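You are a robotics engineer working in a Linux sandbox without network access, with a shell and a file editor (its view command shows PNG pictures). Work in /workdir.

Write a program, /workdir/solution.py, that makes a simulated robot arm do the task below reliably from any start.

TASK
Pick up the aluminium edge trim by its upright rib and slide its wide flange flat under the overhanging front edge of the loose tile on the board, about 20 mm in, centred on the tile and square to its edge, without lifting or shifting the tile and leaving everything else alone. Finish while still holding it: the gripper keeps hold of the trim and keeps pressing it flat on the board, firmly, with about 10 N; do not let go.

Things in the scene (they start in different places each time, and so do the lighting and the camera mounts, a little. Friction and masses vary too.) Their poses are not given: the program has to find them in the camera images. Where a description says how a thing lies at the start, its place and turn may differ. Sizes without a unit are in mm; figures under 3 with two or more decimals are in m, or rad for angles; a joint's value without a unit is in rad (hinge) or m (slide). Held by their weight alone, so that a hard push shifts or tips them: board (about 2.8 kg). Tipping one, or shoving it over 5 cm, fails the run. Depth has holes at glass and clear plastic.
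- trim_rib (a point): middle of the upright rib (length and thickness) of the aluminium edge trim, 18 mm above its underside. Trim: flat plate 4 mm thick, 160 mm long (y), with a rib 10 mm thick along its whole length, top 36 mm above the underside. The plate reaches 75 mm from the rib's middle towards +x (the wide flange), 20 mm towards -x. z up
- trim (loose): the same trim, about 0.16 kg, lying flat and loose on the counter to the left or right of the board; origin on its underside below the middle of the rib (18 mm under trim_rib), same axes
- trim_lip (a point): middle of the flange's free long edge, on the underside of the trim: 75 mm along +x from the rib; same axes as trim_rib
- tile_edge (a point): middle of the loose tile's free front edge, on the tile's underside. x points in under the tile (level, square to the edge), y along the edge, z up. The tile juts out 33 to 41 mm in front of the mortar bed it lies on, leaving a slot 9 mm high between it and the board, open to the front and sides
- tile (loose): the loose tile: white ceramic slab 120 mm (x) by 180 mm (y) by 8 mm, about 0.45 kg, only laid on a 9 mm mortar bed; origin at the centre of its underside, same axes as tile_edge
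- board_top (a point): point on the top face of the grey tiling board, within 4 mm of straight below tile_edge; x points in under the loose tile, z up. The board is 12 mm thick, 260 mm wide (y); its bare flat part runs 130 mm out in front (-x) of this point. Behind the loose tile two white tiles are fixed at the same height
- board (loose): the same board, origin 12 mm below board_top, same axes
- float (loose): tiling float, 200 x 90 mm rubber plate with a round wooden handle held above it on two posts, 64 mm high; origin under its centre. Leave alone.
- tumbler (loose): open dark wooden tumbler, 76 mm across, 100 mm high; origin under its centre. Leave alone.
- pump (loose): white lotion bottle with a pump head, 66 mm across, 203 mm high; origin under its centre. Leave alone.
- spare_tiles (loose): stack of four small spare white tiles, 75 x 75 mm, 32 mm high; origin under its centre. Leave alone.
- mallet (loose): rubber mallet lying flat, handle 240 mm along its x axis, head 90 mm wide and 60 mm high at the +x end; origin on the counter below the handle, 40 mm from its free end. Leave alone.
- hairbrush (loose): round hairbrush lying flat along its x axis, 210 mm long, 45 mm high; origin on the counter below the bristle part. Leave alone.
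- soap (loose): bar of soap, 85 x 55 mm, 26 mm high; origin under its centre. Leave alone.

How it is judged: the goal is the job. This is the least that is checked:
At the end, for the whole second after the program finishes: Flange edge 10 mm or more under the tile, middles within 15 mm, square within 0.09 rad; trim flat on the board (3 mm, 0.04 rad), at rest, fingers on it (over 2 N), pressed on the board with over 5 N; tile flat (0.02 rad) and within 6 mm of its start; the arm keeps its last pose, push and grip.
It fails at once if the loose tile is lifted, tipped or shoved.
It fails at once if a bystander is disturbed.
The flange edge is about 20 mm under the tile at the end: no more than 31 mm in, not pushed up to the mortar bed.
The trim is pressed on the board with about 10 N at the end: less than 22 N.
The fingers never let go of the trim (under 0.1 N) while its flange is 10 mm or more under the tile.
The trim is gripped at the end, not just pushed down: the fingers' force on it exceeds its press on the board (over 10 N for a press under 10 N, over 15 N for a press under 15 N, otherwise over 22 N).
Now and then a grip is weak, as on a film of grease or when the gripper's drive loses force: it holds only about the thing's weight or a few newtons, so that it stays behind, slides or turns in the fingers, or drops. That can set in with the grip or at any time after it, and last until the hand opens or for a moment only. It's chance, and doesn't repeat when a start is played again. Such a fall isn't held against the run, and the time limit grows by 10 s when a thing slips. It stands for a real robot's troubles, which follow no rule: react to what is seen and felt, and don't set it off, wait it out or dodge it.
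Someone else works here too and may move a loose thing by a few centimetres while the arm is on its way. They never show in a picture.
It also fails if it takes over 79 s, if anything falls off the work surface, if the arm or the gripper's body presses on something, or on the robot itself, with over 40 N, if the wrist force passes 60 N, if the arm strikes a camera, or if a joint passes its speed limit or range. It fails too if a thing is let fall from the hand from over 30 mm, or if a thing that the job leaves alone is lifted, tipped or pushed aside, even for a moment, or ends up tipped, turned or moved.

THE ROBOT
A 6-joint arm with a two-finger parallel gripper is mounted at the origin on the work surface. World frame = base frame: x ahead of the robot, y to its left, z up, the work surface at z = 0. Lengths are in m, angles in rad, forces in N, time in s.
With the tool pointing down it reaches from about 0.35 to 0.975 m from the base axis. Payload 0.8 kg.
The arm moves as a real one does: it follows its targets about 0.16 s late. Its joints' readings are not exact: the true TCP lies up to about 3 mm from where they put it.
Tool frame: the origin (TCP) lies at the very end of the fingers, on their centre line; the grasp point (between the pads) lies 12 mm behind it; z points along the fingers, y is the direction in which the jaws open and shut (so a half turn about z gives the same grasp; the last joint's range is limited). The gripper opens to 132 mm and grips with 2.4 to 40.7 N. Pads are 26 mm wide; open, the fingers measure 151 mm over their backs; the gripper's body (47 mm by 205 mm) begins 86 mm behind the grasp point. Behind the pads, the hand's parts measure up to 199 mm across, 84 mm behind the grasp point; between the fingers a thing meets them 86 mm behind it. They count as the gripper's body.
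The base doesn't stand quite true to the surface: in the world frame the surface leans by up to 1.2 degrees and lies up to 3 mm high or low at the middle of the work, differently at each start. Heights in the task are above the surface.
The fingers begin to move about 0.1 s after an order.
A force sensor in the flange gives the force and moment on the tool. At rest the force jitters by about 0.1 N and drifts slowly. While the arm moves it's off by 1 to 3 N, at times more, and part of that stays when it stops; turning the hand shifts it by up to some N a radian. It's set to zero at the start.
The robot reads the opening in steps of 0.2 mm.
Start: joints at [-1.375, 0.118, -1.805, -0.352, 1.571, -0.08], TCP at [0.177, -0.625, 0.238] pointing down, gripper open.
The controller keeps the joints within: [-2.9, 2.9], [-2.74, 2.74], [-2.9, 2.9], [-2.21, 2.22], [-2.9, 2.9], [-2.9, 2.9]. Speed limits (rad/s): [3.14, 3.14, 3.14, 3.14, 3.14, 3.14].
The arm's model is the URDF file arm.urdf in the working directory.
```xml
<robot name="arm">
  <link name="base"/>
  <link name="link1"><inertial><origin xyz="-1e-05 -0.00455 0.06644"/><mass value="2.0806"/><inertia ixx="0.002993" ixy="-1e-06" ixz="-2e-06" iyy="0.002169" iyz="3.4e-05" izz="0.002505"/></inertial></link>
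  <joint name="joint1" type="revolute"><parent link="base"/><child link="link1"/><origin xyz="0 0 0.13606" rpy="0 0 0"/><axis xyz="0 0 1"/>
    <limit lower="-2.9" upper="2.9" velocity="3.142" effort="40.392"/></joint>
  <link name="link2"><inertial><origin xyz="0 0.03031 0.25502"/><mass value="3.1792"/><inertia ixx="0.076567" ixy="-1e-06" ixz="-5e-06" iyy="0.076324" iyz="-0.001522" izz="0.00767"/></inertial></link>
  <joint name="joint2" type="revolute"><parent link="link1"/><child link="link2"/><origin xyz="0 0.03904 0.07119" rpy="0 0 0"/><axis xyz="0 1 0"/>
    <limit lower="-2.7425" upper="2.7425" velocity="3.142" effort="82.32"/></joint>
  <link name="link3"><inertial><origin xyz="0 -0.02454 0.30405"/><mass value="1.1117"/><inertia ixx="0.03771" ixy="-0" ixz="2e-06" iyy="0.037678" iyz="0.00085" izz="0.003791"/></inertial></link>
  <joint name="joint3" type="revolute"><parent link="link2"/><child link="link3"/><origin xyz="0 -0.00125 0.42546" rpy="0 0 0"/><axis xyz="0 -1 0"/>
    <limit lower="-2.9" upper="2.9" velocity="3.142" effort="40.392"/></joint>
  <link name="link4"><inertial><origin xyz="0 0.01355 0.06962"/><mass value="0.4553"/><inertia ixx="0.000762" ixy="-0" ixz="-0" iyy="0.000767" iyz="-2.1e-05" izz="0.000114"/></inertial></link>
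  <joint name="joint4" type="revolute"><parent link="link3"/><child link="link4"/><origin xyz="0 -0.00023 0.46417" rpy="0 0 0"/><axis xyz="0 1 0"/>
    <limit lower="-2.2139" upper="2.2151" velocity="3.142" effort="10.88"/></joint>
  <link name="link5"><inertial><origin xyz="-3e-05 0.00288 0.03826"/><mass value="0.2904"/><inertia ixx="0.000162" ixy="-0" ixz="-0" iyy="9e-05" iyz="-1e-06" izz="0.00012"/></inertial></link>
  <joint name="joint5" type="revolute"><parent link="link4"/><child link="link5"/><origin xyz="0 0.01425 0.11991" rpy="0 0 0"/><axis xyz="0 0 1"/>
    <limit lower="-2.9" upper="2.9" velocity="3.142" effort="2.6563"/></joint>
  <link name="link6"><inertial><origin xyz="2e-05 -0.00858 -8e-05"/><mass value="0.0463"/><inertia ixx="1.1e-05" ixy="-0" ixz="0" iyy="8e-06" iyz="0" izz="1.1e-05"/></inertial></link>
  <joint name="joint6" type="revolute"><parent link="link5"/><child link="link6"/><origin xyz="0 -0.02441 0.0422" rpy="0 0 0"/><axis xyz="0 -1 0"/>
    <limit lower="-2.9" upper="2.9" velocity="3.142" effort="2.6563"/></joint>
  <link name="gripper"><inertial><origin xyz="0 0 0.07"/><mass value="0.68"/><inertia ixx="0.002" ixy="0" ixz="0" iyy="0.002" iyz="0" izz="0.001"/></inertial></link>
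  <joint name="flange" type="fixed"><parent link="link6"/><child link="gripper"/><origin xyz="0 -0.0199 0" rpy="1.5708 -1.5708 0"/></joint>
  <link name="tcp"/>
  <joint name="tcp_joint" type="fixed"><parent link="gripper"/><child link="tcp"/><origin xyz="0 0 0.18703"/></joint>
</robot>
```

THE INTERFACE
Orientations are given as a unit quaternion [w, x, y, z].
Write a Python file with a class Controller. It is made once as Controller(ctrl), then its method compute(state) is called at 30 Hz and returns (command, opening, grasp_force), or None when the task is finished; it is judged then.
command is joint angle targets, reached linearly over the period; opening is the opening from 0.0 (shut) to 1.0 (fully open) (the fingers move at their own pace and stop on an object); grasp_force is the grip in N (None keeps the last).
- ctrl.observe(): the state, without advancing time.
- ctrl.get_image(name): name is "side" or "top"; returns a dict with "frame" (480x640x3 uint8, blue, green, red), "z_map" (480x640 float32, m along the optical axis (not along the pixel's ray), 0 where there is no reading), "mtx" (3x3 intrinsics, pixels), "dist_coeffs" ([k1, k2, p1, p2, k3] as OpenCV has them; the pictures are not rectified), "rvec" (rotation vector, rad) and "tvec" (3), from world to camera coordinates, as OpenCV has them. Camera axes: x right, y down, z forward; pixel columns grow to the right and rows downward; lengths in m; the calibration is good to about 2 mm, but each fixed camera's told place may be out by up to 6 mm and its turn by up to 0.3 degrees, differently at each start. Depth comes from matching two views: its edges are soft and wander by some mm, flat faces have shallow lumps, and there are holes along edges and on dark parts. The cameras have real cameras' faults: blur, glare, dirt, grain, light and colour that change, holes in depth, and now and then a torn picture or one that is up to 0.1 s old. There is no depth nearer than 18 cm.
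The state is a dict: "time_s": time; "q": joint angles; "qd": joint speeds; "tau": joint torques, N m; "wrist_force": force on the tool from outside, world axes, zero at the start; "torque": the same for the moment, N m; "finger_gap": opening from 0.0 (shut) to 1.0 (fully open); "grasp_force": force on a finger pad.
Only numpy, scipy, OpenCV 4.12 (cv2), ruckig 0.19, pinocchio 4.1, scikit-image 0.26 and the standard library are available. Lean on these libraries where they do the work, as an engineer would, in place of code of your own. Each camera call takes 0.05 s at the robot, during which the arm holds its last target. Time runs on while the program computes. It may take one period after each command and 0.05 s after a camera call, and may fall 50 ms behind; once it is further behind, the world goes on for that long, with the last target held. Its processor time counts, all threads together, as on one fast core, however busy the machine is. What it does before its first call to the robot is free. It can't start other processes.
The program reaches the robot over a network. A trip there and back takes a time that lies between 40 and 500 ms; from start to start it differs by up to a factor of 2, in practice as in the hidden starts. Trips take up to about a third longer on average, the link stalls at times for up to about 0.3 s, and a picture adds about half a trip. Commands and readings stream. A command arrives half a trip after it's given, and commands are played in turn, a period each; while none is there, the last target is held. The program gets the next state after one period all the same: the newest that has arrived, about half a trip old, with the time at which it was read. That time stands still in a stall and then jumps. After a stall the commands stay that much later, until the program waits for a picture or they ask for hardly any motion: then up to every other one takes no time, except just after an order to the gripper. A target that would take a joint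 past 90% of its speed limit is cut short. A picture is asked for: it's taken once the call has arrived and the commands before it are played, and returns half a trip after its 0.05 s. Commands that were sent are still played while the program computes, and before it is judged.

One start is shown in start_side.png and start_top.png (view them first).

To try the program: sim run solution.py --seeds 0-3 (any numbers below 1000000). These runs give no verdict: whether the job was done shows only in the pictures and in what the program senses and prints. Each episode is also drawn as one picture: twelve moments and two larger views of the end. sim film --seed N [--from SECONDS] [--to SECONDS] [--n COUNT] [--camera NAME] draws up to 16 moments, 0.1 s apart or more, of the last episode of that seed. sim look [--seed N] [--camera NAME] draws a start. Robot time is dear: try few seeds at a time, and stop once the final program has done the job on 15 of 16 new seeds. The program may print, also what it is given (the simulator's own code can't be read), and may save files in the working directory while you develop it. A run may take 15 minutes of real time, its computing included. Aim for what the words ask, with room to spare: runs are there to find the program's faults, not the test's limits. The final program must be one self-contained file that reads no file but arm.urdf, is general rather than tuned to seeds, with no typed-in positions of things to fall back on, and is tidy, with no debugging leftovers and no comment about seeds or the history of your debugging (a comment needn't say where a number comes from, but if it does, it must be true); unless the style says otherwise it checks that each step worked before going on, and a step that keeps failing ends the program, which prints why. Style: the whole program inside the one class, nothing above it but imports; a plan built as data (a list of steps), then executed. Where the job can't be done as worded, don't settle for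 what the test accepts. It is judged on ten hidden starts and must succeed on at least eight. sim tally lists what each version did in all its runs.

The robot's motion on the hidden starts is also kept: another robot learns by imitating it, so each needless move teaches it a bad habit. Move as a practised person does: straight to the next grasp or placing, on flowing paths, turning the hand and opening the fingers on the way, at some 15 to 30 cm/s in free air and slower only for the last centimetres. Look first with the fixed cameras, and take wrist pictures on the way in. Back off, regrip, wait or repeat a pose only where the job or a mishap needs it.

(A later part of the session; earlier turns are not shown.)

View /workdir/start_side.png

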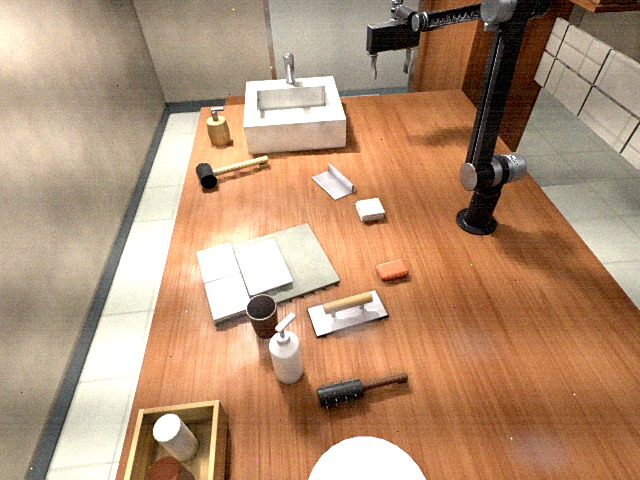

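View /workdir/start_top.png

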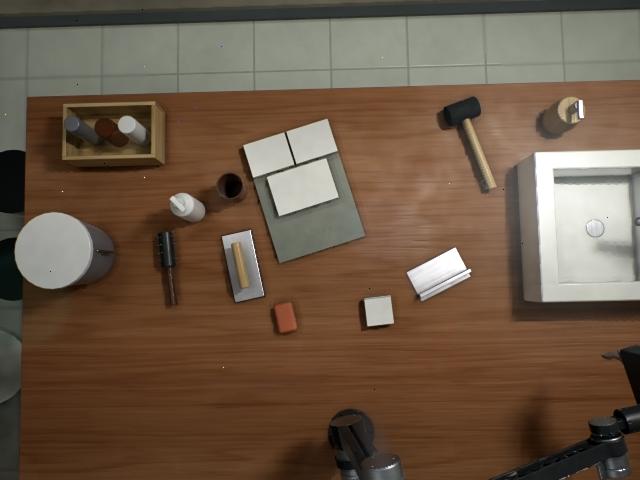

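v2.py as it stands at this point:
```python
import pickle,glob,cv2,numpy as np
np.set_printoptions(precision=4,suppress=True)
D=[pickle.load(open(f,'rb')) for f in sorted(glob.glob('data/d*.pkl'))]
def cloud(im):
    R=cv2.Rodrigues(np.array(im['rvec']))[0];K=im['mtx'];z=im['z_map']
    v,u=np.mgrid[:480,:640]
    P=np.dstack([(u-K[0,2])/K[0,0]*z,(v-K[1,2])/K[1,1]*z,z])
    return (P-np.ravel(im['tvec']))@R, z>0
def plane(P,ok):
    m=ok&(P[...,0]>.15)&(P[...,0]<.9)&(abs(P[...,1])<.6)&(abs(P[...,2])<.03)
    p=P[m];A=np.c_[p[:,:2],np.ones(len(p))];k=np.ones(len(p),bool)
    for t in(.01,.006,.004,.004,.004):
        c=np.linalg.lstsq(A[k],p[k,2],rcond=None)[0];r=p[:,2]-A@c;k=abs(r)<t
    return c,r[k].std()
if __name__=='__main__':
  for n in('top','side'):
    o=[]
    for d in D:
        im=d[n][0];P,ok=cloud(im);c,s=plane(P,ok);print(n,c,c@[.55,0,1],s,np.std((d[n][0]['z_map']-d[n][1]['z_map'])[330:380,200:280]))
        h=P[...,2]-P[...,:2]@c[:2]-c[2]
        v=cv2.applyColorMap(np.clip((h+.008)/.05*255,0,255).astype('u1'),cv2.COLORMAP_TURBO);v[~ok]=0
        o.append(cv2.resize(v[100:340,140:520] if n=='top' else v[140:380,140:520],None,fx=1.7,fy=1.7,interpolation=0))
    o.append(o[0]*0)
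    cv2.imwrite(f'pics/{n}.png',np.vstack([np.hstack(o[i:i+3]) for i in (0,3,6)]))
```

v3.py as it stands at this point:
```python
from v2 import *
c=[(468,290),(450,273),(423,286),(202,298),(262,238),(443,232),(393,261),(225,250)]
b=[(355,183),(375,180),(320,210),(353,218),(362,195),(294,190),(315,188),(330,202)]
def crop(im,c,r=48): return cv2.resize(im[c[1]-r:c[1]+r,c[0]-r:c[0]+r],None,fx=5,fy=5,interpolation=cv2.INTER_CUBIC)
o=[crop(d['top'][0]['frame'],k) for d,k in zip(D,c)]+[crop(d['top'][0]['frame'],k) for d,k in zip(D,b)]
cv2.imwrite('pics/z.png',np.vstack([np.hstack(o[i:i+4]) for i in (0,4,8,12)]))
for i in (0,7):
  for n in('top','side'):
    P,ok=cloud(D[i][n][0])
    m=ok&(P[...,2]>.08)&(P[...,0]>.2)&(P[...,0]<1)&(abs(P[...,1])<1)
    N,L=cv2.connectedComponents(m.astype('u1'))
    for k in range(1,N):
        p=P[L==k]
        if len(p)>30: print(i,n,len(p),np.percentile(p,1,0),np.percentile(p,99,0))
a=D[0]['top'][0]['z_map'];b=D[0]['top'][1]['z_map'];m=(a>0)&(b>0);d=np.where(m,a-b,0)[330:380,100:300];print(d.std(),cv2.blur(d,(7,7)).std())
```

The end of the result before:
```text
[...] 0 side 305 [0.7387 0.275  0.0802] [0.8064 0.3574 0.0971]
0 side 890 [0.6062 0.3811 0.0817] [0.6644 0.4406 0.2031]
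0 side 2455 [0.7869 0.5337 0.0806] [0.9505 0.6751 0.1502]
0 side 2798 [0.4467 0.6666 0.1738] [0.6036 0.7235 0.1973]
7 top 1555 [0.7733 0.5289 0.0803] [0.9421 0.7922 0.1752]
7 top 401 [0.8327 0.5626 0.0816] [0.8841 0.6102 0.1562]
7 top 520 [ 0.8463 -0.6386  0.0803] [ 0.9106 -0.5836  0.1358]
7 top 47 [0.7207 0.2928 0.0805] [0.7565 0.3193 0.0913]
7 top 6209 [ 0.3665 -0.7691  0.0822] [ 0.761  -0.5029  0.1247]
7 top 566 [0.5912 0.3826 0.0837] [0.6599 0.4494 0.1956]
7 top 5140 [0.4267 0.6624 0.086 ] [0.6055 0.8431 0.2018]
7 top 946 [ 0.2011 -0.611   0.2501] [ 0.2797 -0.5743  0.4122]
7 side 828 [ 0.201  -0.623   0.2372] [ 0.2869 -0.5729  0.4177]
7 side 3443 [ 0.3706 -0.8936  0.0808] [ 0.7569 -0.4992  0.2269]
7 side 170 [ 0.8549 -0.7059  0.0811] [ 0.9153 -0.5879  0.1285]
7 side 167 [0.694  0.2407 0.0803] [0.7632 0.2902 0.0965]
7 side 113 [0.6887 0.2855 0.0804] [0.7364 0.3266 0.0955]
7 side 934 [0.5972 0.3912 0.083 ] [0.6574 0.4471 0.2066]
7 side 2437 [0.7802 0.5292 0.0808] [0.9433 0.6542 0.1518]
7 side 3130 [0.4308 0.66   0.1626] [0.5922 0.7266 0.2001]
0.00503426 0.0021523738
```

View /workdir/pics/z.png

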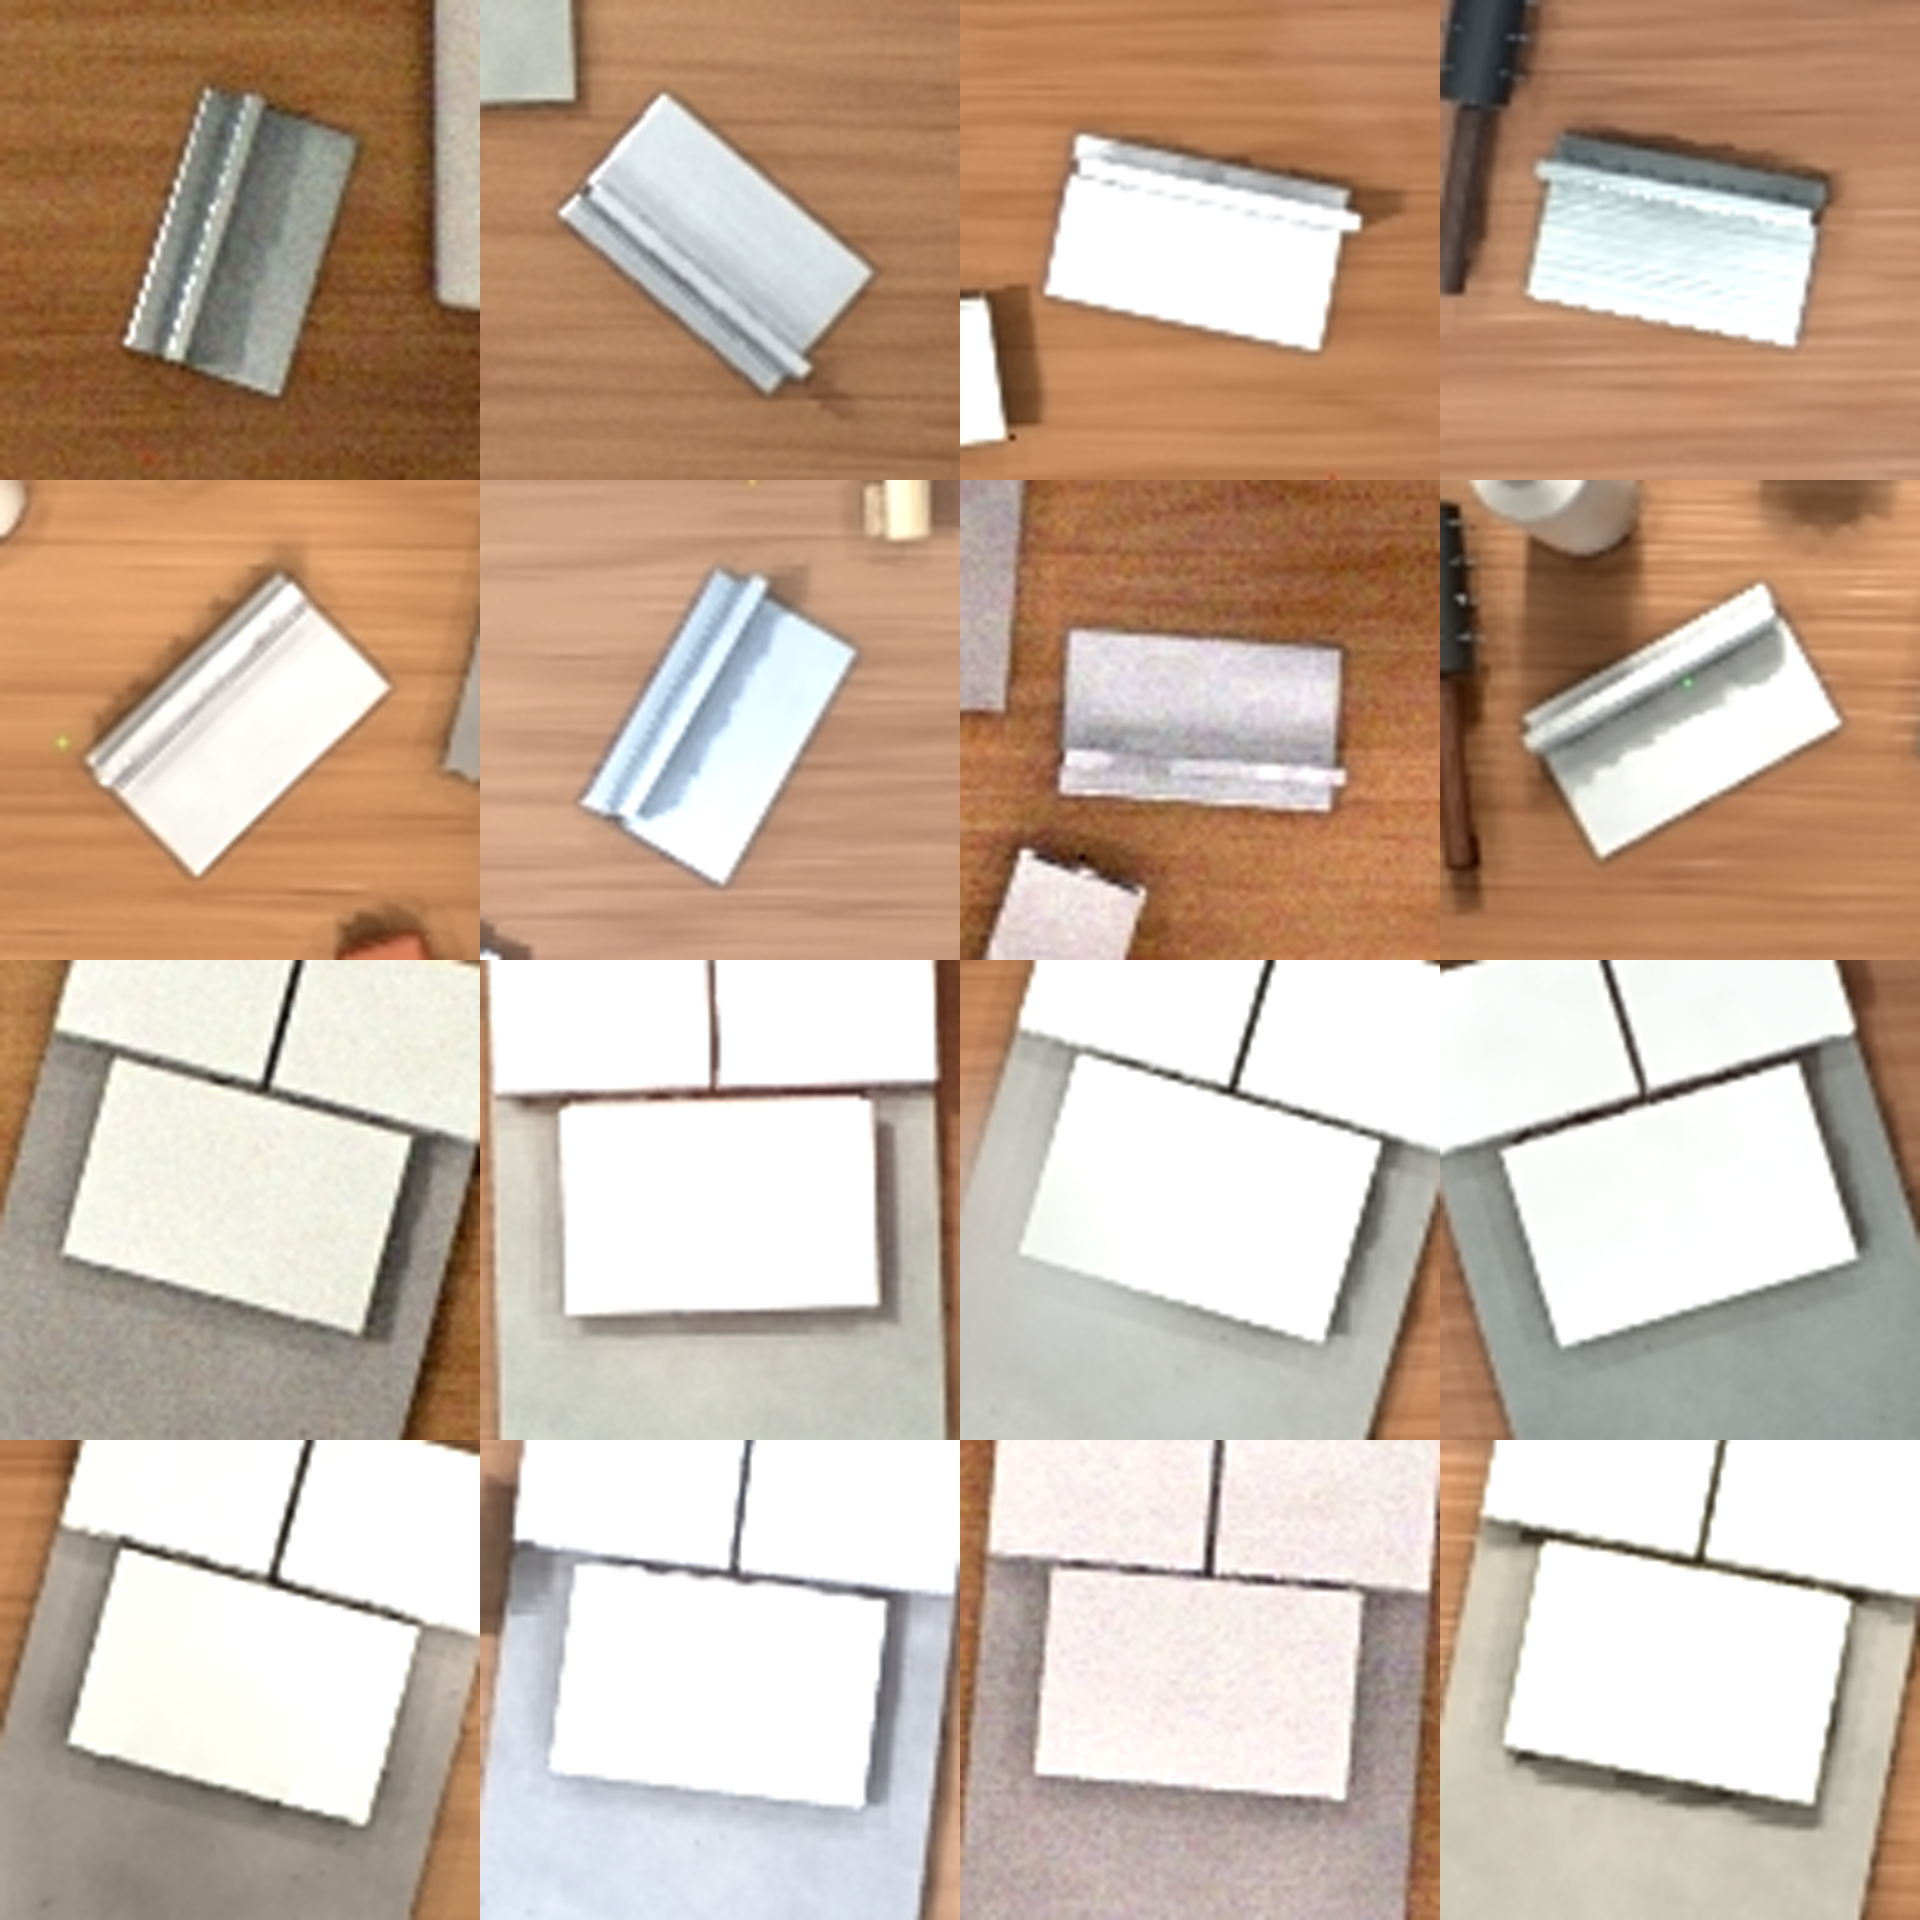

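```bash
cd /workdir; cat > per.py <<'E'
import itertools

import cv2
import numpy as np
import pinocchio as pin
from scipy.spatial.transform import Rotation


class Per:
    LIP, HEEL, TRIM_HALF, PLATE, RIB_HALF, RIB_TOP = 0.075, 0.020, 0.080, 0.004, 0.005, 0.036
    TILE_DEPTH, TILE_HALF, TILE_THICK, TILE_TOP = 0.120, 0.090, 0.008, 0.029
    BOARD_TOP, BOARD_FRONT, BOARD_HALF = 0.012, 0.130, 0.130
    MAP_ORIGIN, MAP_SHAPE, CELL = np.array([0.10, -0.75]), (190, 300), 0.005

    @staticmethod
    def wrap(angle):
        return (angle + np.pi) % (2 * np.pi) - np.pi

    @staticmethod
    def place(poses, points):
        """Points given in an object's frame, for one or many poses (x, y, z, yaw)."""
        poses, points = np.asarray(poses), np.asarray(points)
        x, y, z, yaw = (poses[..., i, None] for i in range(4))
        c, s = np.cos(yaw), np.sin(yaw)
        px, py, pz = points.T
        return np.stack([x + c * px - s * py, y + s * px + c * py, z + pz], -1)

    def unproject(self, picture):
        v, u = np.mgrid[:480, :640].astype(np.float32)
        rays = cv2.initInverseRectificationMap(np.asarray(picture["mtx"]), np.asarray(picture["dist_coeffs"]), None, np.eye(3), (640, 480), cv2.CV_32FC2)[0]
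        return np.dstack([rays, np.ones((480, 640), np.float32)])

    def calibrate(self, pictures):
        self.cameras = {}
        middle = np.array([0.55, 0.0])
        for name, picture in pictures.items():
            rot = cv2.Rodrigues(np.asarray(picture["rvec"], float))[0].T
            eye = -rot @ np.ravel(picture["tvec"])
            rays = self.unproject(picture)
            points = (rays * picture["z_map"][..., None])[::3, ::3].reshape(-1, 3) @ rot.T + eye
            points = points[(np.abs(points - [*middle, 0]) < [0.55, 0.7, 0.03]).all(1)]
            terms = np.c_[points[:, :2] - middle, np.ones(len(points))]
            keep = np.ones(len(points), bool)
            for limit in (0.012, 0.008, 0.006, 0.006, 0.006):
                plane = np.linalg.lstsq(terms[keep], points[keep, 2], rcond=None)[0]
                keep = np.abs(points[:, 2] - terms @ plane) < limit
            self.cameras[name] = dict(rot=rot, eye=eye, rays=rays, plane=plane, mtx=np.asarray(picture["mtx"]), dist=np.ravel(picture["dist_coeffs"]))
        mean = np.mean([camera["plane"] for camera in self.cameras.values()], 0)
        lean = lambda plane: Rotation.from_rotvec([plane[1], -plane[0], 0]).as_matrix()
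        level = np.clip(0.5 * mean[2], -0.003, 0.003)
        self.surface = pin.SE3(lean(mean), np.array([0, 0, level - mean[:2] @ middle]))
        for camera in self.cameras.values():
            own = lean(camera["plane"])
            height = own[:, 2] @ (camera["eye"] - [*middle, camera["plane"][2]])
            camera["rot"] = own.T @ camera["rot"]
            camera["eye"] = np.r_[self.surface.actInv(camera["eye"])[:2], height]

    def view(self, name, picture):
        camera = self.cameras[name]
        depth = picture["z_map"]
        points = cv2.transform(camera["rays"] * depth[..., None], np.c_[camera["rot"], camera["eye"]])
        return dict(camera, name=name, depth=depth, points=points, colour=picture["frame"].astype(np.float32))

    @staticmethod
    def project(view, points):
        local = (points - view["eye"]).astype(np.float32) @ view["rot"].astype(np.float32)
        x, y = local[..., 0] / local[..., 2], local[..., 1] / local[..., 2]
        k1, k2, p1, p2, k3 = map(float, view["dist"])
        r = x * x + y * y
        gain = 1 + r * (k1 + r * (k2 + r * k3))
        x, y = x * gain + 2 * p1 * x * y + p2 * (r + 2 * x * x), y * gain + 2 * p2 * x * y + p1 * (r + 2 * y * y)
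        (fx, _, cx), (_, fy, cy) = view["mtx"][:2].tolist()
        return np.stack([fx * x + cx, fy * y + cy], -1)

    @staticmethod
    def sample(image, pixels):
        return cv2.remap(image, pixels, None, cv2.INTER_LINEAR, borderMode=cv2.BORDER_REPLICATE)

    def plan_view(self, view):
        """Height, greyness and visibility on a grid laid over the counter."""
        cells = np.indices(self.MAP_SHAPE).transpose(1, 2, 0) * self.CELL + self.MAP_ORIGIN
        points = view["points"][(view["depth"] > 0) & (np.abs(view["points"][..., 2] - 0.03) < 0.05)]
        index = np.rint((points[:, :2] - self.MAP_ORIGIN) / self.CELL).astype(int)
        inside = ((index >= 0) & (index < self.MAP_SHAPE)).all(1)
        flat = np.ravel_multi_index(index[inside].T, self.MAP_SHAPE)
        total, count = (cv2.GaussianBlur(np.bincount(flat, w, cells.size // 2).reshape(self.MAP_SHAPE).astype(np.float32), (0, 0), 0.7) for w in (points[inside, 2], None))
        colour = self.sample(cv2.blur(view["colour"], (3, 3)), self.project(view, np.dstack([cells, np.full(self.MAP_SHAPE, self.PLATE)])))
        warmth = (colour[..., 2] - colour[..., 0]) / (colour[..., 2] + colour[..., 0] + 10)
        seen = count > 0.15
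        grey = np.clip(1.5 - 1.5 * warmth / np.median(warmth[seen]), 0, 1)
        return total / np.maximum(count, 1e-3), grey, seen.astype(np.float32)

    def search(self, layers, seen, patterns, weight, yaws, count):
        """Best matches of a pattern over the plan view: list of (misfit, pose)."""
        size = weight.shape[0]
        squares = sum(layer ** 2 for layer in layers) * seen
        best, best_yaw = np.full(self.MAP_SHAPE, np.inf), np.zeros(self.MAP_SHAPE)
        spread = lambda image, kernel: cv2.filter2D(image, -1, kernel, borderType=cv2.BORDER_CONSTANT)
        for yaw in yaws:
            matrix = cv2.getRotationMatrix2D((size // 2, size // 2), np.degrees(yaw), 1)
            w, *turned = (cv2.warpAffine(p, matrix, (size, size)) for p in (weight / weight.sum(), *patterns))
            misfit = 1 + spread(squares, w) + spread(seen, w * (sum(p ** 2 for p in turned) - 1))
            for layer, pattern in zip(layers, turned):
                misfit -= 2 * spread(layer * seen, w * pattern)
            best_yaw[misfit < best] = yaw
            best = np.minimum(best, misfit)
        found = []
        for _ in range(count):
            i, j = np.unravel_index(best.argmin(), best.shape)
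            found.append((best[i, j], np.r_[self.MAP_ORIGIN + self.CELL * np.array([i, j]), 0, best_yaw[i, j]]))
            cv2.circle(best, (int(j), int(i)), 12, np.inf, -1)
        return found

    def patch(self, radius, x0, x1, half):
        x, y = (np.indices((2 * radius + 1,) * 2) - radius) * self.CELL
        inside = lambda margin: np.clip(margin / self.CELL + 0.5, 0, 1)
        return (inside(x - x0) * inside(x1 - x) * inside(half - np.abs(y))).astype(np.float32)

    def spot_trim(self, maps):
        height, grey, seen = maps
        plate = self.patch(26, -self.HEEL, self.LIP, self.TRIM_HALF)
        rib = cv2.GaussianBlur(self.patch(26, -self.RIB_HALF, self.RIB_HALF, self.TRIM_HALF), (0, 0), 1.2)
        weight = self.patch(26, -self.HEEL - 0.012, self.LIP + 0.012, self.TRIM_HALF + 0.012) + 3 * rib
        relief = self.PLATE * plate + (self.RIB_TOP - self.PLATE) * rib
        return self.search([height / 0.008, grey / 0.6], seen, [relief / 0.008, plate / 0.6], weight, np.arange(36) * np.pi / 18, 2)

    def spot_tile(self, maps):
        height, _, seen = maps
        back = self.TILE_DEPTH + 0.04
        board = self.patch(44, -self.BOARD_FRONT, back, self.BOARD_HALF)
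        tiles = self.patch(44, 0, self.TILE_DEPTH, self.TILE_HALF) + self.patch(44, self.TILE_DEPTH, back, self.BOARD_HALF)
        weight = self.patch(44, -self.BOARD_FRONT - 0.015, back, self.BOARD_HALF + 0.015)
        relief = self.BOARD_TOP * board + (self.TILE_TOP - self.BOARD_TOP) * tiles
        return self.search([height / 0.008], seen, [relief / 0.008], weight, np.arange(36) * np.pi / 18, 2)

    def eye_in(self, view, pose):
        return self.place([0, 0, 0, -pose[3]], [view["eye"] - pose[:3]])[0]

    def slab_edges(self, eye, x0, x1, half, z0, z1):
        """Outline of a slab: its lower edge where the camera sees the side, otherwise the upper."""
        z = lambda side_seen: z0 if side_seen else z1
        return ([((x, -half, h), (x, half, h)) for x, h in ((x0, z(eye[0] < x0)), (x1, z(eye[0] > x1)))]
                + [((x0, y, h), (x1, y, h)) for y, h in ((-half, z(eye[1] < -half)), (half, z(eye[1] > half)))])

    def trim_edges(self, eye):
        edges = self.slab_edges(eye, -self.HEEL, self.LIP, self.TRIM_HALF, 0.001, self.PLATE)
        if eye[0] / eye[2] > 0.35:
            del edges[0]
        return edges + self.slab_edges(eye, -self.RIB_HALF, self.RIB_HALF, self.TRIM_HALF, self.RIB_TOP, self.RIB_TOP)

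    def tile_edges(self, eye):
        return self.slab_edges(eye, 0, self.TILE_DEPTH, self.TILE_HALF, self.TILE_TOP, self.TILE_TOP)

    def fit(self, view, outline, guess, reach, turn):
        """Move an outline until it lies on the picture's edges."""
        pieces = []
        for a, b in np.array(outline(self.eye_in(view, guess))):
            n = max(1, round(np.linalg.norm(b - a) / 0.022))
            pieces += list((a + (np.arange(5 * n)[:, None] + 0.5) / (5 * n) * (b - a)).reshape(n, 5, 3))
        pieces = np.array(pieces)
        high = (view["points"][..., 2] > guess[2] + 0.055) | (view["depth"] == 0)
        hidden = cv2.dilate(cv2.morphologyEx(high.astype(np.uint8), cv2.MORPH_OPEN, np.ones((3, 3))), np.ones((5, 5)))
        pixels = self.project(view, self.place(guess, pieces.reshape(-1, 3))).reshape(-1, 5, 2)
        visible = ~self.sample(hidden, pixels).any(1)
        if visible.sum() < 4:
            return guess, 0.0, 0.0
        points = pieces[visible].reshape(-1, 3)
        along = pixels[visible, -1] - pixels[visible, 0]
        normal = np.repeat(along[:, ::-1] * [1, -1] / np.linalg.norm(along, axis=1)[:, None], 5, 0).astype(np.float32)
        pose = np.array(guess, float)
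        for blur, step in ((1.0, 0.003), (0.6, 0.0012), (0.6, 0.0004)):
            image = cv2.GaussianBlur(view["colour"], (0, 0), blur)
            span = lambda limit, pitch: pitch * np.arange(-round(limit / pitch), round(limit / pitch) + 1)
            poses = pose + list(itertools.product(span(reach, step), span(reach, step), [0], span(turn, 10 * step)))
            pixels = self.project(view, self.place(poses, points))
            jump = (self.sample(image, pixels + blur * 1.2 * normal) - self.sample(image, pixels - blur * 1.2 * normal)).reshape(len(poses), -1, 5, 3).mean(2)
            light = jump.mean(-1, keepdims=True)
            contrast = np.sqrt(light[..., 0] ** 2 + 2 * ((jump - light) ** 2).sum(-1))
            best = np.sqrt(contrast + 2).sum(1).argmax()
            pose, reach, turn = poses[best], 1.2 * step, 12 * step
        self.dbg = pixels[best], contrast[best]
        return pose, float((contrast[best] > 8).mean()), float(visible.mean())
E
cat > t1.py <<'E'
from v2 import *
from per import Per
import time
cv2.setNumThreads(1)
def show(v,px,r=48,f=5):
    c=px.mean(0).astype(int);o=cv2.resize(v['colour'].astype('u1')[c[1]-r:c[1]+r,c[0]-r:c[0]+r],None,fx=f,fy=f,interpolation=cv2.INTER_CUBIC)
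    for p in px: cv2.circle(o,tuple(np.rint((p-c+r+.5)*f-.5).astype(int).tolist()),1,(0,0,255),-1)
    return o
if __name__=='__main__':
  O=[]
  for i,d in enumerate(D):
    p=Per();t=time.time();p.calibrate({n:d[n][0] for n in('top','side')});t1=time.time()
    v=p.view('top',d['top'][0]);m=p.plan_view(v);t2=time.time();a=p.spot_trim(m);b=p.spot_tile(m);t3=time.time()
    print(i,'trim',a[0],a[1][0],'tile',b[0],b[1][0],np.diff([t,t1,t2,t3]))
    s=p.plan_view(p.view('side',d['side'][0]));x=p.spot_trim(s);y=p.spot_tile(s);print('  side',x[0],x[1][0],y[0],y[1][0])
    for ol,g in((p.trim_edges,a[0][1]),(p.tile_edges,b[0][1])):
      for n in('top','side'):
        for k in range(2):
            v=p.view(n,d[n][k]);t=time.time();r=p.fit(v,ol,g,.015,.12);print('   ',n,r,round(time.time()-t,3))
        O.append(show(v,p.dbg[0],f=3))
  cv2.imwrite('pics/z.png',np.vstack([np.hstack(O[i:i+8]) for i in range(0,32,8)]))
E
OMP_NUM_THREADS=1 python3 t1.py
```

View /workdir/pics/z.png

```text
0 trim (np.float64(0.5225903987884521), array([ 0.41  , -0.36  ,  0.    ,  4.3633])) 0.9999924898147583 tile (np.float64(0.22363662719726562), array([ 0.655 , -0.035 ,  0.    ,  6.1087])) 0.9023513793945312 [0.1267 0.0193 0.7013]
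  side (np.float64(0.837509036064148), array([ 1.025 , -0.075 ,  0.    ,  3.1416])) 0.855793833732605 (np.float64(0.27629661560058594), array([ 0.655 , -0.03  ,  0.    ,  6.1087])) 0.8344554901123047
    top (array([ 0.413 , -0.357 ,  0.    ,  4.4053]), 1.0, 1.0) 0.038
    top (array([ 0.413 , -0.357 ,  0.    ,  4.4013]), 1.0, 1.0) 0.033
    side (array([ 0.4152, -0.3524,  0.    ,  4.4013]), 1.0, 1.0) 0.036
    side (array([ 0.4152, -0.3524,  0.    ,  4.4013]), 1.0, 1.0) 0.033
    top (array([ 0.6558, -0.0286,  0.    ,  6.0367]), 1.0, 1.0) 0.021
    top (array([ 0.6558, -0.0286,  0.    ,  6.0367]), 1.0, 1.0) 0.022
    side (array([ 0.6566, -0.0214,  0.    ,  6.0447]), 1.0, 1.0) 0.021
    side (array([ 0.6566, -0.0206,  0.    ,  6.0447]), 1.0, 1.0) 0.021
1 trim (np.float64(0.2372593879699707), array([ 0.41  , -0.285 ,  0.    ,  5.5851])) 0.9930131435394287 tile (np.float64(0.2253131866455078), array([ 0.64, -0.08,  0.  ,  0.  ])) 1.071211814880371 [0.1163 0.0179 0.7274]
  side (np.float64(0.596071720123291), array([ 0.41  , -0.275 ,  0.    ,  5.5851])) 0.904088020324707 (np.float64(0.3002185821533203), array([ 0.635, -0.07 ,  0.   ,  0.   ])) 0.8320283889770508
    top (array([ 0.41  , -0.2872,  0.    ,  5.5931]), 1.0, 1.0) 0.031
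    top (array([ 0.41  , -0.2872,  0.    ,  5.5931]), 1.0, 1.0) 0.03
    side (array([ 0.4086, -0.2706,  0.    ,  5.5951]), 0.8947368421052632, 1.0) 0.03
    side (array([ 0.4086, -0.2706,  0.    ,  5.5951]), 0.9210526315789473, 1.0) 0.03
    top (array([ 0.6348, -0.083 ,  0.    ,  0.048 ]), 1.0, 1.0) 0.021
    top (array([ 0.6348, -0.083 ,  0.    ,  0.048 ]), 1.0, 1.0) 0.021
    side (array([ 0.6314, -0.0654,  0.    ,  0.042 ]), 1.0, 0.9230769230769231) 0.019
    side (array([ 0.6314, -0.0654,  0.    ,  0.042 ]), 1.0, 1.0) 0.021
2 trim (np.float64(0.19450902938842773), array([ 0.43  , -0.245 ,  0.    ,  2.9671])) 0.9837486743927002 tile (np.float64(0.2909412384033203), array([0.565 , 0.075 , 0.    , 5.9341])) 0.949854850769043 [0.1127 0.0175 0.7074]
  side (np.float64(0.37578701972961426), array([ 0.43  , -0.245 ,  0.    ,  2.9671])) 0.8997170329093933 (np.float64(0.2023906707763672), array([0.565 , 0.07  , 0.    , 5.9341])) 0.8382816314697266
    top (array([ 0.4288, -0.2466,  0.    ,  2.9291]), 0.8421052631578947, 1.0) 0.031
    top (array([ 0.4288, -0.2466,  0.    ,  2.9291]), 0.8421052631578947, 1.0) 0.031
    side (array([ 0.4282, -0.2472,  0.    ,  2.9331]), 1.0, 1.0) 0.031
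    side (array([ 0.4282, -0.2472,  0.    ,  2.9331]), 1.0, 1.0) 0.031
    top (array([0.5646, 0.069 , 0.    , 5.9901]), 1.0, 1.0) 0.022
    top (array([0.5646, 0.069 , 0.    , 5.9901]), 1.0, 1.0) 0.023
    side (array([0.5632, 0.0712, 0.    , 5.9941]), 1.0, 1.0) 0.022
    side (array([0.5632, 0.0706, 0.    , 5.9941]), 1.0, 1.0) 0.022
3 trim (np.float64(0.26060009002685547), array([0.4   , 0.41  , 0.    , 2.9671])) 0.996886670589447 tile (np.float64(0.29991912841796875), array([ 0.535 , -0.055 ,  0.    ,  0.3491])) 0.8451824188232422 [0.1135 0.0187 0.7647]
  side (np.float64(0.3249397277832031), array([0.405 , 0.4   , 0.    , 2.9671])) 0.8953943848609924 (np.float64(0.2833261489868164), array([ 0.54  , -0.06  ,  0.    ,  0.3491])) 0.9133100509643555
    top (array([0.4   , 0.4054, 0.    , 2.9371]), 1.0, 1.0) 0.034
    top (array([0.4   , 0.4054, 0.    , 2.9371]), 1.0, 1.0) 0.032
    side (array([0.4068, 0.401 , 0.    , 2.9371]), 0.9736842105263158, 1.0) 0.033
    side (array([0.4068, 0.4006, 0.    , 2.9371]), 1.0, 1.0) 0.031
    top (array([ 0.535 , -0.049 ,  0.    ,  0.2711]), 1.0, 1.0) 0.024
    top (array([ 0.535 , -0.049 ,  0.    ,  0.2711]), 1.0, 1.0) 0.023
    side (array([ 0.5396, -0.0498,  0.    ,  0.2671]), 1.0, 0.8846153846153846) 0.023
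    side (array([ 0.5396, -0.051 ,  0.    ,  0.2671]), 1.0, 1.0) 0.024
4 trim (np.float64(0.4592766761779785), array([0.57  , 0.265 , 0.    , 3.8397])) 0.9968031644821167 tile (np.float64(0.30380725860595703), array([ 0.615 , -0.025 ,  0.    ,  5.9341])) 0.9000434875488281 [0.1187 0.0202 0.7877]
  side (np.float64(0.3714449405670166), array([0.565 , 0.26  , 0.    , 4.0143])) 0.9025871753692627 (np.float64(0.2645702362060547), array([ 0.615 , -0.05  ,  0.    ,  6.1087])) 0.9268198013305664
    top (array([0.5636, 0.2662, 0.    , 3.9297]), 1.0, 1.0) 0.031
    top (array([0.5636, 0.2662, 0.    , 3.9297]), 1.0, 1.0) 0.031
    side (array([0.5678, 0.2616, 0.    , 3.9337]), 0.9473684210526315, 1.0) 0.037
    side (array([0.5678, 0.2616, 0.    , 3.9337]), 0.9473684210526315, 1.0) 0.03
    top (array([ 0.6116, -0.034 ,  0.    ,  6.0281]), 1.0, 1.0) 0.022
    top (array([ 0.6116, -0.034 ,  0.    ,  6.0281]), 1.0, 1.0) 0.021
    side (array([ 0.6176, -0.037 ,  0.    ,  6.0321]), 1.0, 1.0) 0.022
    side (array([ 0.6176, -0.0374,  0.    ,  6.0361]), 1.0, 1.0) 0.022
5 trim (np.float64(0.2972140312194824), array([ 0.555 , -0.28  ,  0.    ,  4.1888])) 0.9657447338104248 tile (np.float64(0.26306629180908203), array([0.61  , 0.14  , 0.    , 6.1087])) 0.9025745391845703 [0.1113 0.0188 0.7346]
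  side (np.float64(0.7269868850708008), array([ 0.56  , -0.29  ,  0.    ,  4.1888])) 0.8452717065811157 (np.float64(0.7157859802246094), array([0.615 , 0.125 , 0.    , 6.1087])) 0.9979065656661987
    top (array([ 0.5568, -0.2784,  0.    ,  4.1668]), 1.0, 1.0) 0.03
    top (array([ 0.5564, -0.2784,  0.    ,  4.1668]), 1.0, 1.0) 0.032
    side (array([ 0.5606, -0.286 ,  0.    ,  4.1588]), 0.7894736842105263, 1.0) 0.03
    side (array([ 0.5606, -0.286 ,  0.    ,  4.1588]), 0.7894736842105263, 1.0) 0.032
    top (array([0.6082, 0.137 , 0.    , 6.1507]), 1.0, 1.0) 0.022
    top (array([0.6082, 0.137 , 0.    , 6.1507]), 1.0, 1.0) 0.021
    side (array([0.6126, 0.1542, 0.    , 6.1807]), 0.5, 0.5384615384615384) 0.014
    side (array([0.6132, 0.1544, 0.    , 6.1607]), 0.3888888888888889, 0.6923076923076923) 0.016
6 trim (np.float64(0.32953739166259766), array([ 0.455, -0.16 ,  0.   ,  0.   ])) 0.9976309537887573 tile (np.float64(0.27021121978759766), array([0.63, 0.07, 0.  , 0.  ])) 0.8573398590087891 [0.1162 0.0187 0.7637]
  side (np.float64(0.3189961910247803), array([ 0.455, -0.155,  0.   ,  0.   ])) 0.8978617191314697 (np.float64(0.253448486328125), array([0.63, 0.07, 0.  , 0.  ])) 0.8890361785888672
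    top (array([ 0.458, -0.16 ,  0.   , -0.056]), 0.9736842105263158, 1.0) 0.03
    top (array([ 0.458 , -0.1604,  0.    , -0.056 ]), 0.9736842105263158, 1.0) 0.028
    side (array([ 0.4568, -0.154 ,  0.    , -0.064 ]), 1.0, 1.0) 0.029
    side (array([ 0.4568, -0.154 ,  0.    , -0.064 ]), 1.0, 1.0) 0.028
    top (array([ 0.63  ,  0.0722,  0.    , -0.07  ]), 1.0, 1.0) 0.022
    top (array([ 0.63  ,  0.0718,  0.    , -0.07  ]), 1.0, 1.0) 0.023
    side (array([ 0.629 ,  0.0786,  0.    , -0.078 ]), 1.0, 1.0) 0.023
    side (array([ 0.629 ,  0.0786,  0.    , -0.078 ]), 1.0, 1.0) 0.023
7 trim (np.float64(0.5225777626037598), array([0.525 , 0.365 , 0.    , 3.6652])) 0.9983025789260864 tile (np.float64(0.2351064682006836), array([0.59  , 0.065 , 0.    , 6.1087])) 0.873565673828125 [0.1194 0.0179 0.7339]
  side (np.float64(0.5499114990234375), array([0.525 , 0.36  , 0.    , 3.6652])) 0.8629955649375916 (np.float64(0.24150848388671875), array([0.59  , 0.055 , 0.    , 6.1087])) 0.9093332290649414
    top (array([0.5198, 0.3654, 0.    , 3.6832]), 0.9473684210526315, 1.0) 0.028
    top (array([0.5198, 0.3654, 0.    , 3.6832]), 0.9473684210526315, 1.0) 0.029
    side (array([0.5262, 0.3642, 0.    , 3.6872]), 0.8421052631578947, 1.0) 0.029
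    side (array([0.5262, 0.3642, 0.    , 3.6872]), 0.8157894736842105, 1.0) 0.028
    top (array([0.5874, 0.062 , 0.    , 6.1207]), 1.0, 1.0) 0.022
    top (array([0.5874, 0.062 , 0.    , 6.1207]), 1.0, 1.0) 0.022
    side (array([0.595 , 0.0648, 0.    , 6.1087]), 0.8260869565217391, 0.8846153846153846) 0.02
    side (array([0.5942, 0.0646, 0.    , 6.1167]), 0.8076923076923077, 1.0) 0.021
```

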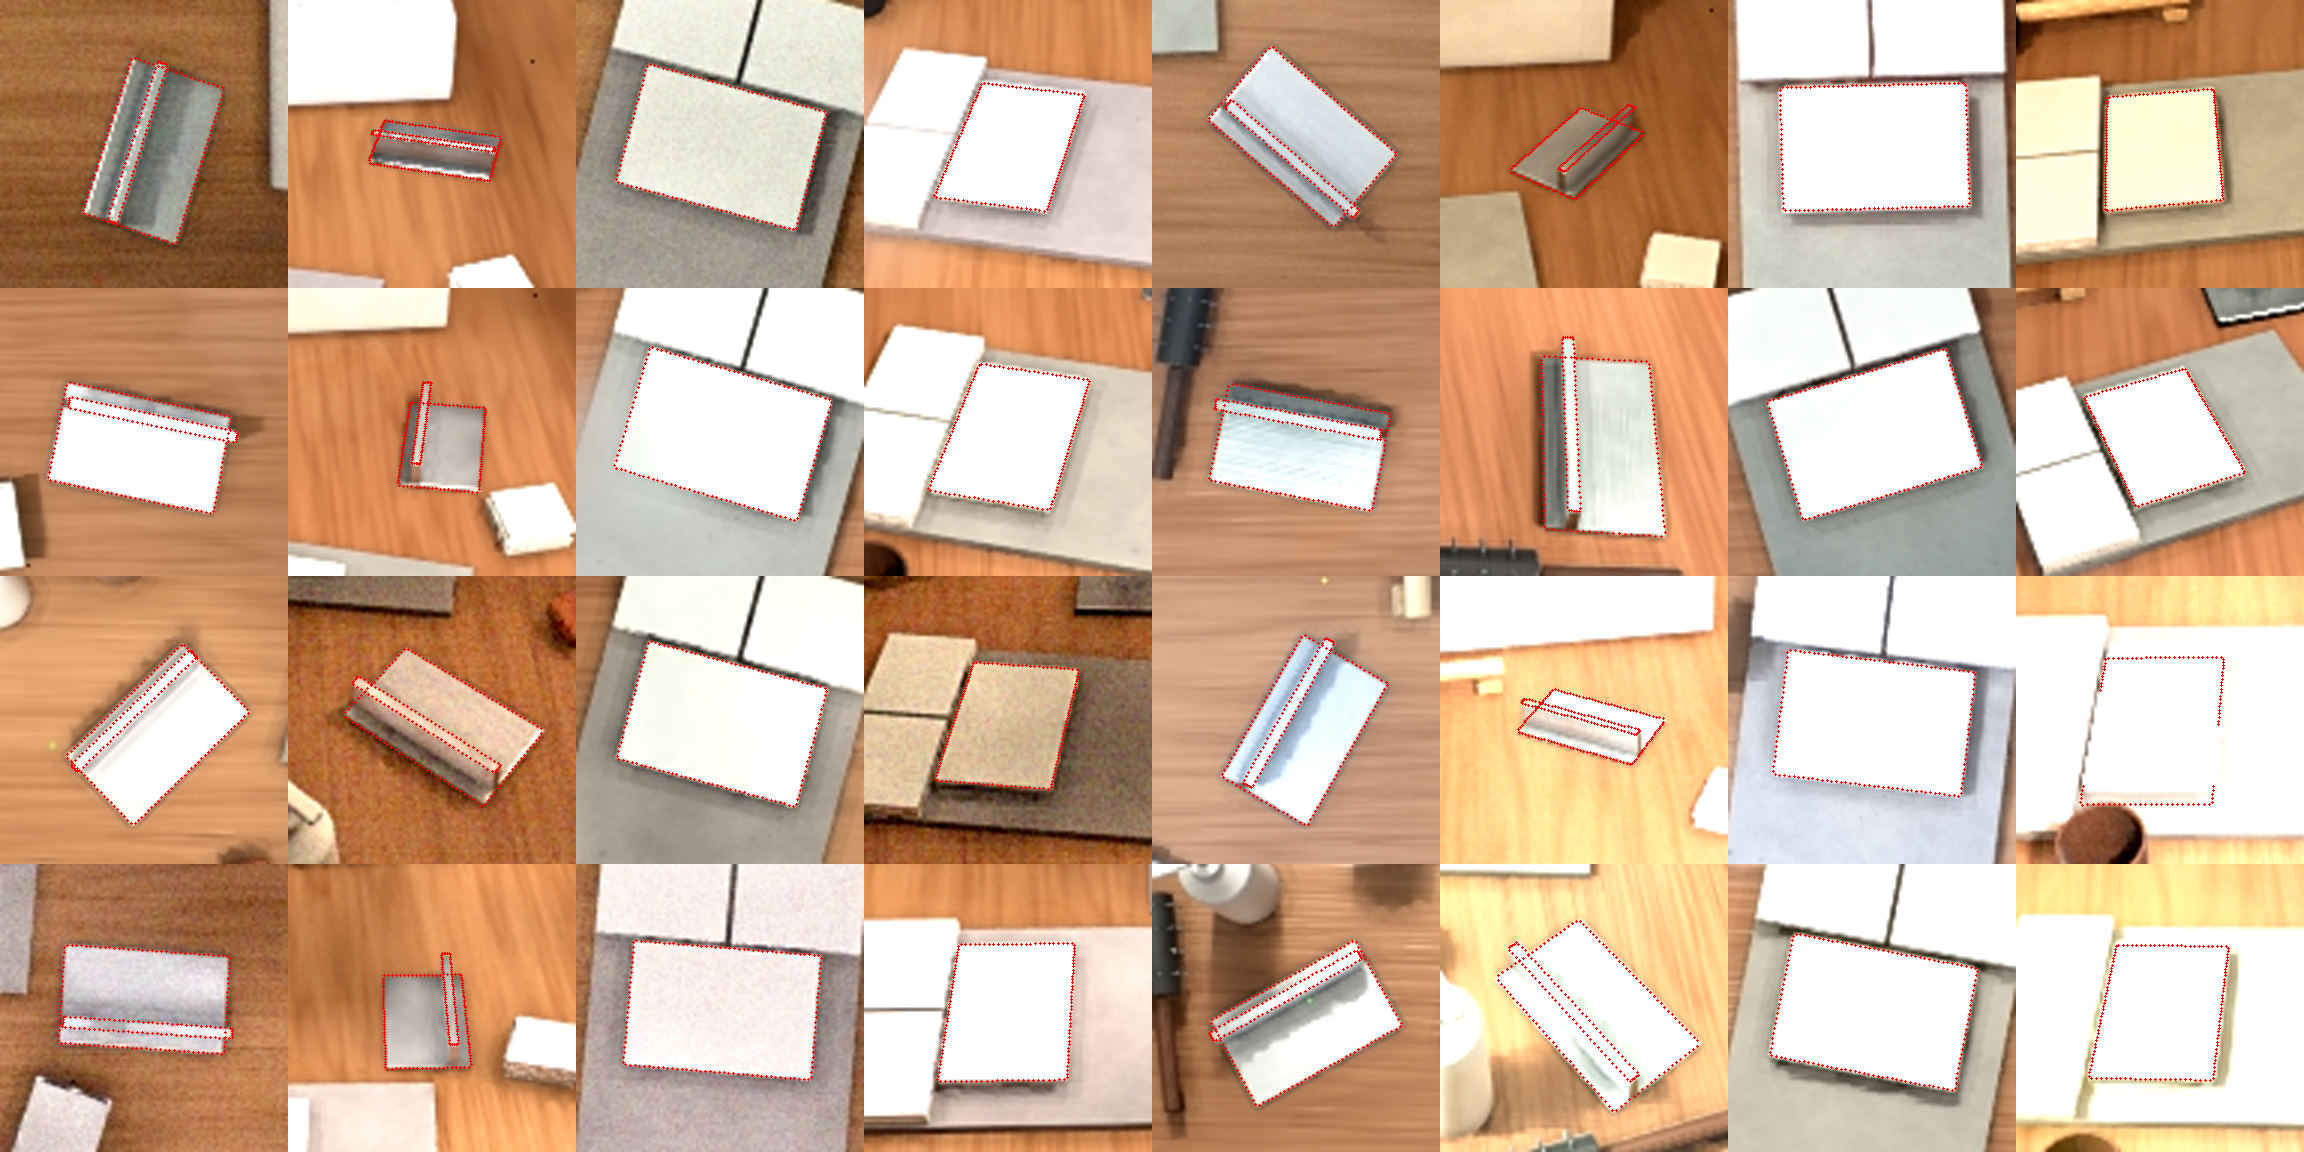

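```bash
cd /workdir; mkdir -p log; cp per.py proto.py; cat >> proto.py <<'E'

import pickle,time
class Controller(Per):
    def __init__(s,ctrl):
        s.c=ctrl;s.m=pin.buildModelFromUrdf('arm.urdf');s.d=s.m.createData();s.f=s.m.getFrameId('tcp')
        s.g=s.run();s.L=[];s.I=[];s.open=1.;s.grip=35.;s.tag=''
    def pics(s,tag):
        p={n:s.c.get_image(n) for n in('top','side')};s.I.append((tag,p,s.c.observe()));return p
    def compute(s,st):
        s.st=st
        try: next(s.g)
        except StopIteration:
            pickle.dump((s.L,s.I,s.surface.homogeneous),open('log/p%d.pkl'%(time.time_ns()//10**6),'wb'));return None
        s.L.append((s.tag,st,s.q.copy(),s.p.copy()))
        return s.q,s.open,s.grip
    def ik(s,p):
        c,n=np.cos(p[3]),np.sin(p[3]);y=s.sg*np.array([c,n,0]);z=np.array([0,0,-1.])
        T=s.surface*pin.SE3(np.c_[np.cross(y,z),y,z],p[:3].copy());q=s.q.copy()
        for i in range(6):
            pin.framesForwardKinematics(s.m,s.d,q);e=pin.log(s.d.oMf[s.f].actInv(T)).vector
            q+=np.linalg.solve(pin.computeFrameJacobian(s.m,s.d,q,s.f),e)
        s.q=q;s.p=p.copy()
    def mv(s,p,T,tag):
        s.tag=tag;a=s.p.copy()
        for u in np.linspace(0,1,int(T*30)+1)[1:]:
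            s.ik(a+(p-a)*(3*u*u-2*u**3));yield
    def run(s):
        s.q=np.array(s.st['q']);p=s.pics('start');s.calibrate(p)
        V=[s.view(n,p[n]) for n in p];m=s.plan_view(V[0]);a=s.spot_trim(m)[0][1];b=s.spot_tile(m)[0][1]
        tr=np.mean([s.fit(v,s.trim_edges,a,.015,.12)[0] for v in V],0);ti=np.mean([s.fit(v,s.tile_edges,b,.015,.12)[0] for v in V],0)
        ti[3]=s.wrap(ti[3]);tr[3]=ti[3]+s.wrap(tr[3]-ti[3])
        pin.framesForwardKinematics(s.m,s.d,s.q);T=s.surface.actInv(s.d.oMf[s.f]);print(T)
        s.sg=1 if tr[3]>0 else -1
        if T.rotation[0,1]<0: s.sg*=-1
        y=T.rotation[:,1]*s.sg;s.p=np.r_[T.translation,s.q[0]+s.wrap(np.arctan2(y[1],y[0])-s.q[0])];print(s.p,tr,ti)
        Z=np.array([0,0,1,0.])
        yield from s.mv(tr+Z*.16,2.5,'go');yield from s.mv(tr+Z*.06,1,'go2');yield from s.mv(s.p,.2,'w');s.pics('hover')
        s.open=.4;yield from s.mv(s.p,1,'w')
        yield from s.mv(tr+Z*.012,1,'down');s.open=0;yield from s.mv(s.p,1.3,'close');s.pics('grip')
        yield from s.mv(tr+Z*.08,.8,'lift')
        at=lambda x,z:np.r_[s.place(ti,[[x,0,z]])[0],ti[3]]
        yield from s.mv(at(-.095,.08),2.5,'carry');yield from s.mv(at(-.095,.05),.6,'c2');yield from s.mv(s.p,.2,'w');s.pics('board')
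        yield from s.mv(s.p,.4,'w');f0=s.st['wrist_force'][2];s.tag='touch'
        while s.st['wrist_force'][2]-f0<5 and s.p[2]>0: s.ik(s.p-Z*.01/30);yield
        yield from s.mv(s.p,.7,'w');s.pics('down')
        yield from s.mv(at(-.055,s.p[2]),2,'slide');yield from s.mv(s.p,.7,'w');s.tag='press'
        while s.st['wrist_force'][2]-f0<14 and s.p[2]>-.01: s.ik(s.p-Z*.004/30);yield
        yield from s.mv(s.p,1.5,'w');s.pics('end');yield from s.mv(s.p+Z*.012,2,'up')
E
sim run proto.py --seeds 1-3 --film; ls log pics
```

```text
seed 1: ran (31.77 s, 1.0 s of it while the program computed)
  peaks (forces smoothed over 0.04 s; joint_speed as a share of its limit): {'wrist_N': 23.28, 'joint_speed': 0.67}
  printed:
      R =
      0.267975  -0.963389 0.00838631
     -0.963067  -0.267627  0.0296084
      -0.02628 -0.0160109  -0.999526
      p =  0.167163 -0.619049  0.219022
    
    [ 0.1671634  -0.61904922  0.21902216  0.27096543] [0.4034     0.4032     0.         2.93705973] [ 0.5373     -0.0494      0.          0.26906585]
seed 2: ran (29.07 s, 1.02 s of it while the program computed)
  peaks (forces smoothed over 0.04 s; joint_speed as a share of its limit): {'wrist_N': 20.14, 'joint_speed': 0.17}; upsets: ['trim was moved 19 mm at 3.8 s']
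  printed:
      R =
       0.277439   -0.960693 -0.00983317
      -0.960632   -0.277549    0.012394
      -0.014636  0.00600747   -0.999875
      p =  0.181222 -0.612598  0.240997
    
    [ 0.18122206 -0.61259825  0.24099746 -2.86034601] [ 0.4141     -0.3547      0.         -1.87986218] [ 0.6562     -0.025       0.         -0.24253293]
seed 3: ran (30.73 s, 1.0 s of it while the program computed)
  peaks (forces smoothed over 0.04 s; joint_speed as a share of its limit): {'wrist_N': 40.43, 'joint_speed': 0.29}; upsets: ['trim was moved 25 mm at 3.4 s']
  printed:
      R =
      0.277476  -0.960439  -0.023753
      -0.96024  -0.278041  0.0251453
    -0.0307548  0.0158314  -0.999402
      p =  0.184085 -0.616003  0.236369
    
    [ 0.18408469 -0.61600286  0.23636913 -2.85980266] [ 0.4093    -0.2789     0.        -0.6891317] [ 0.6331 -0.0742  0.      0.045 ]
seed 1 drawn, picture: /workdir/pics/film_11_1.png
seed 2 drawn, picture: /workdir/pics/film_11_2.png
seed 3 drawn, picture: /workdir/pics/film_11_3.png
3 run
log:
p1799187615803.pkl
p1799187617000.pkl
p1799187622478.pkl

pics:
film_11_1.png
film_11_2.png
film_11_3.png
side.png
top.png
z.png
```

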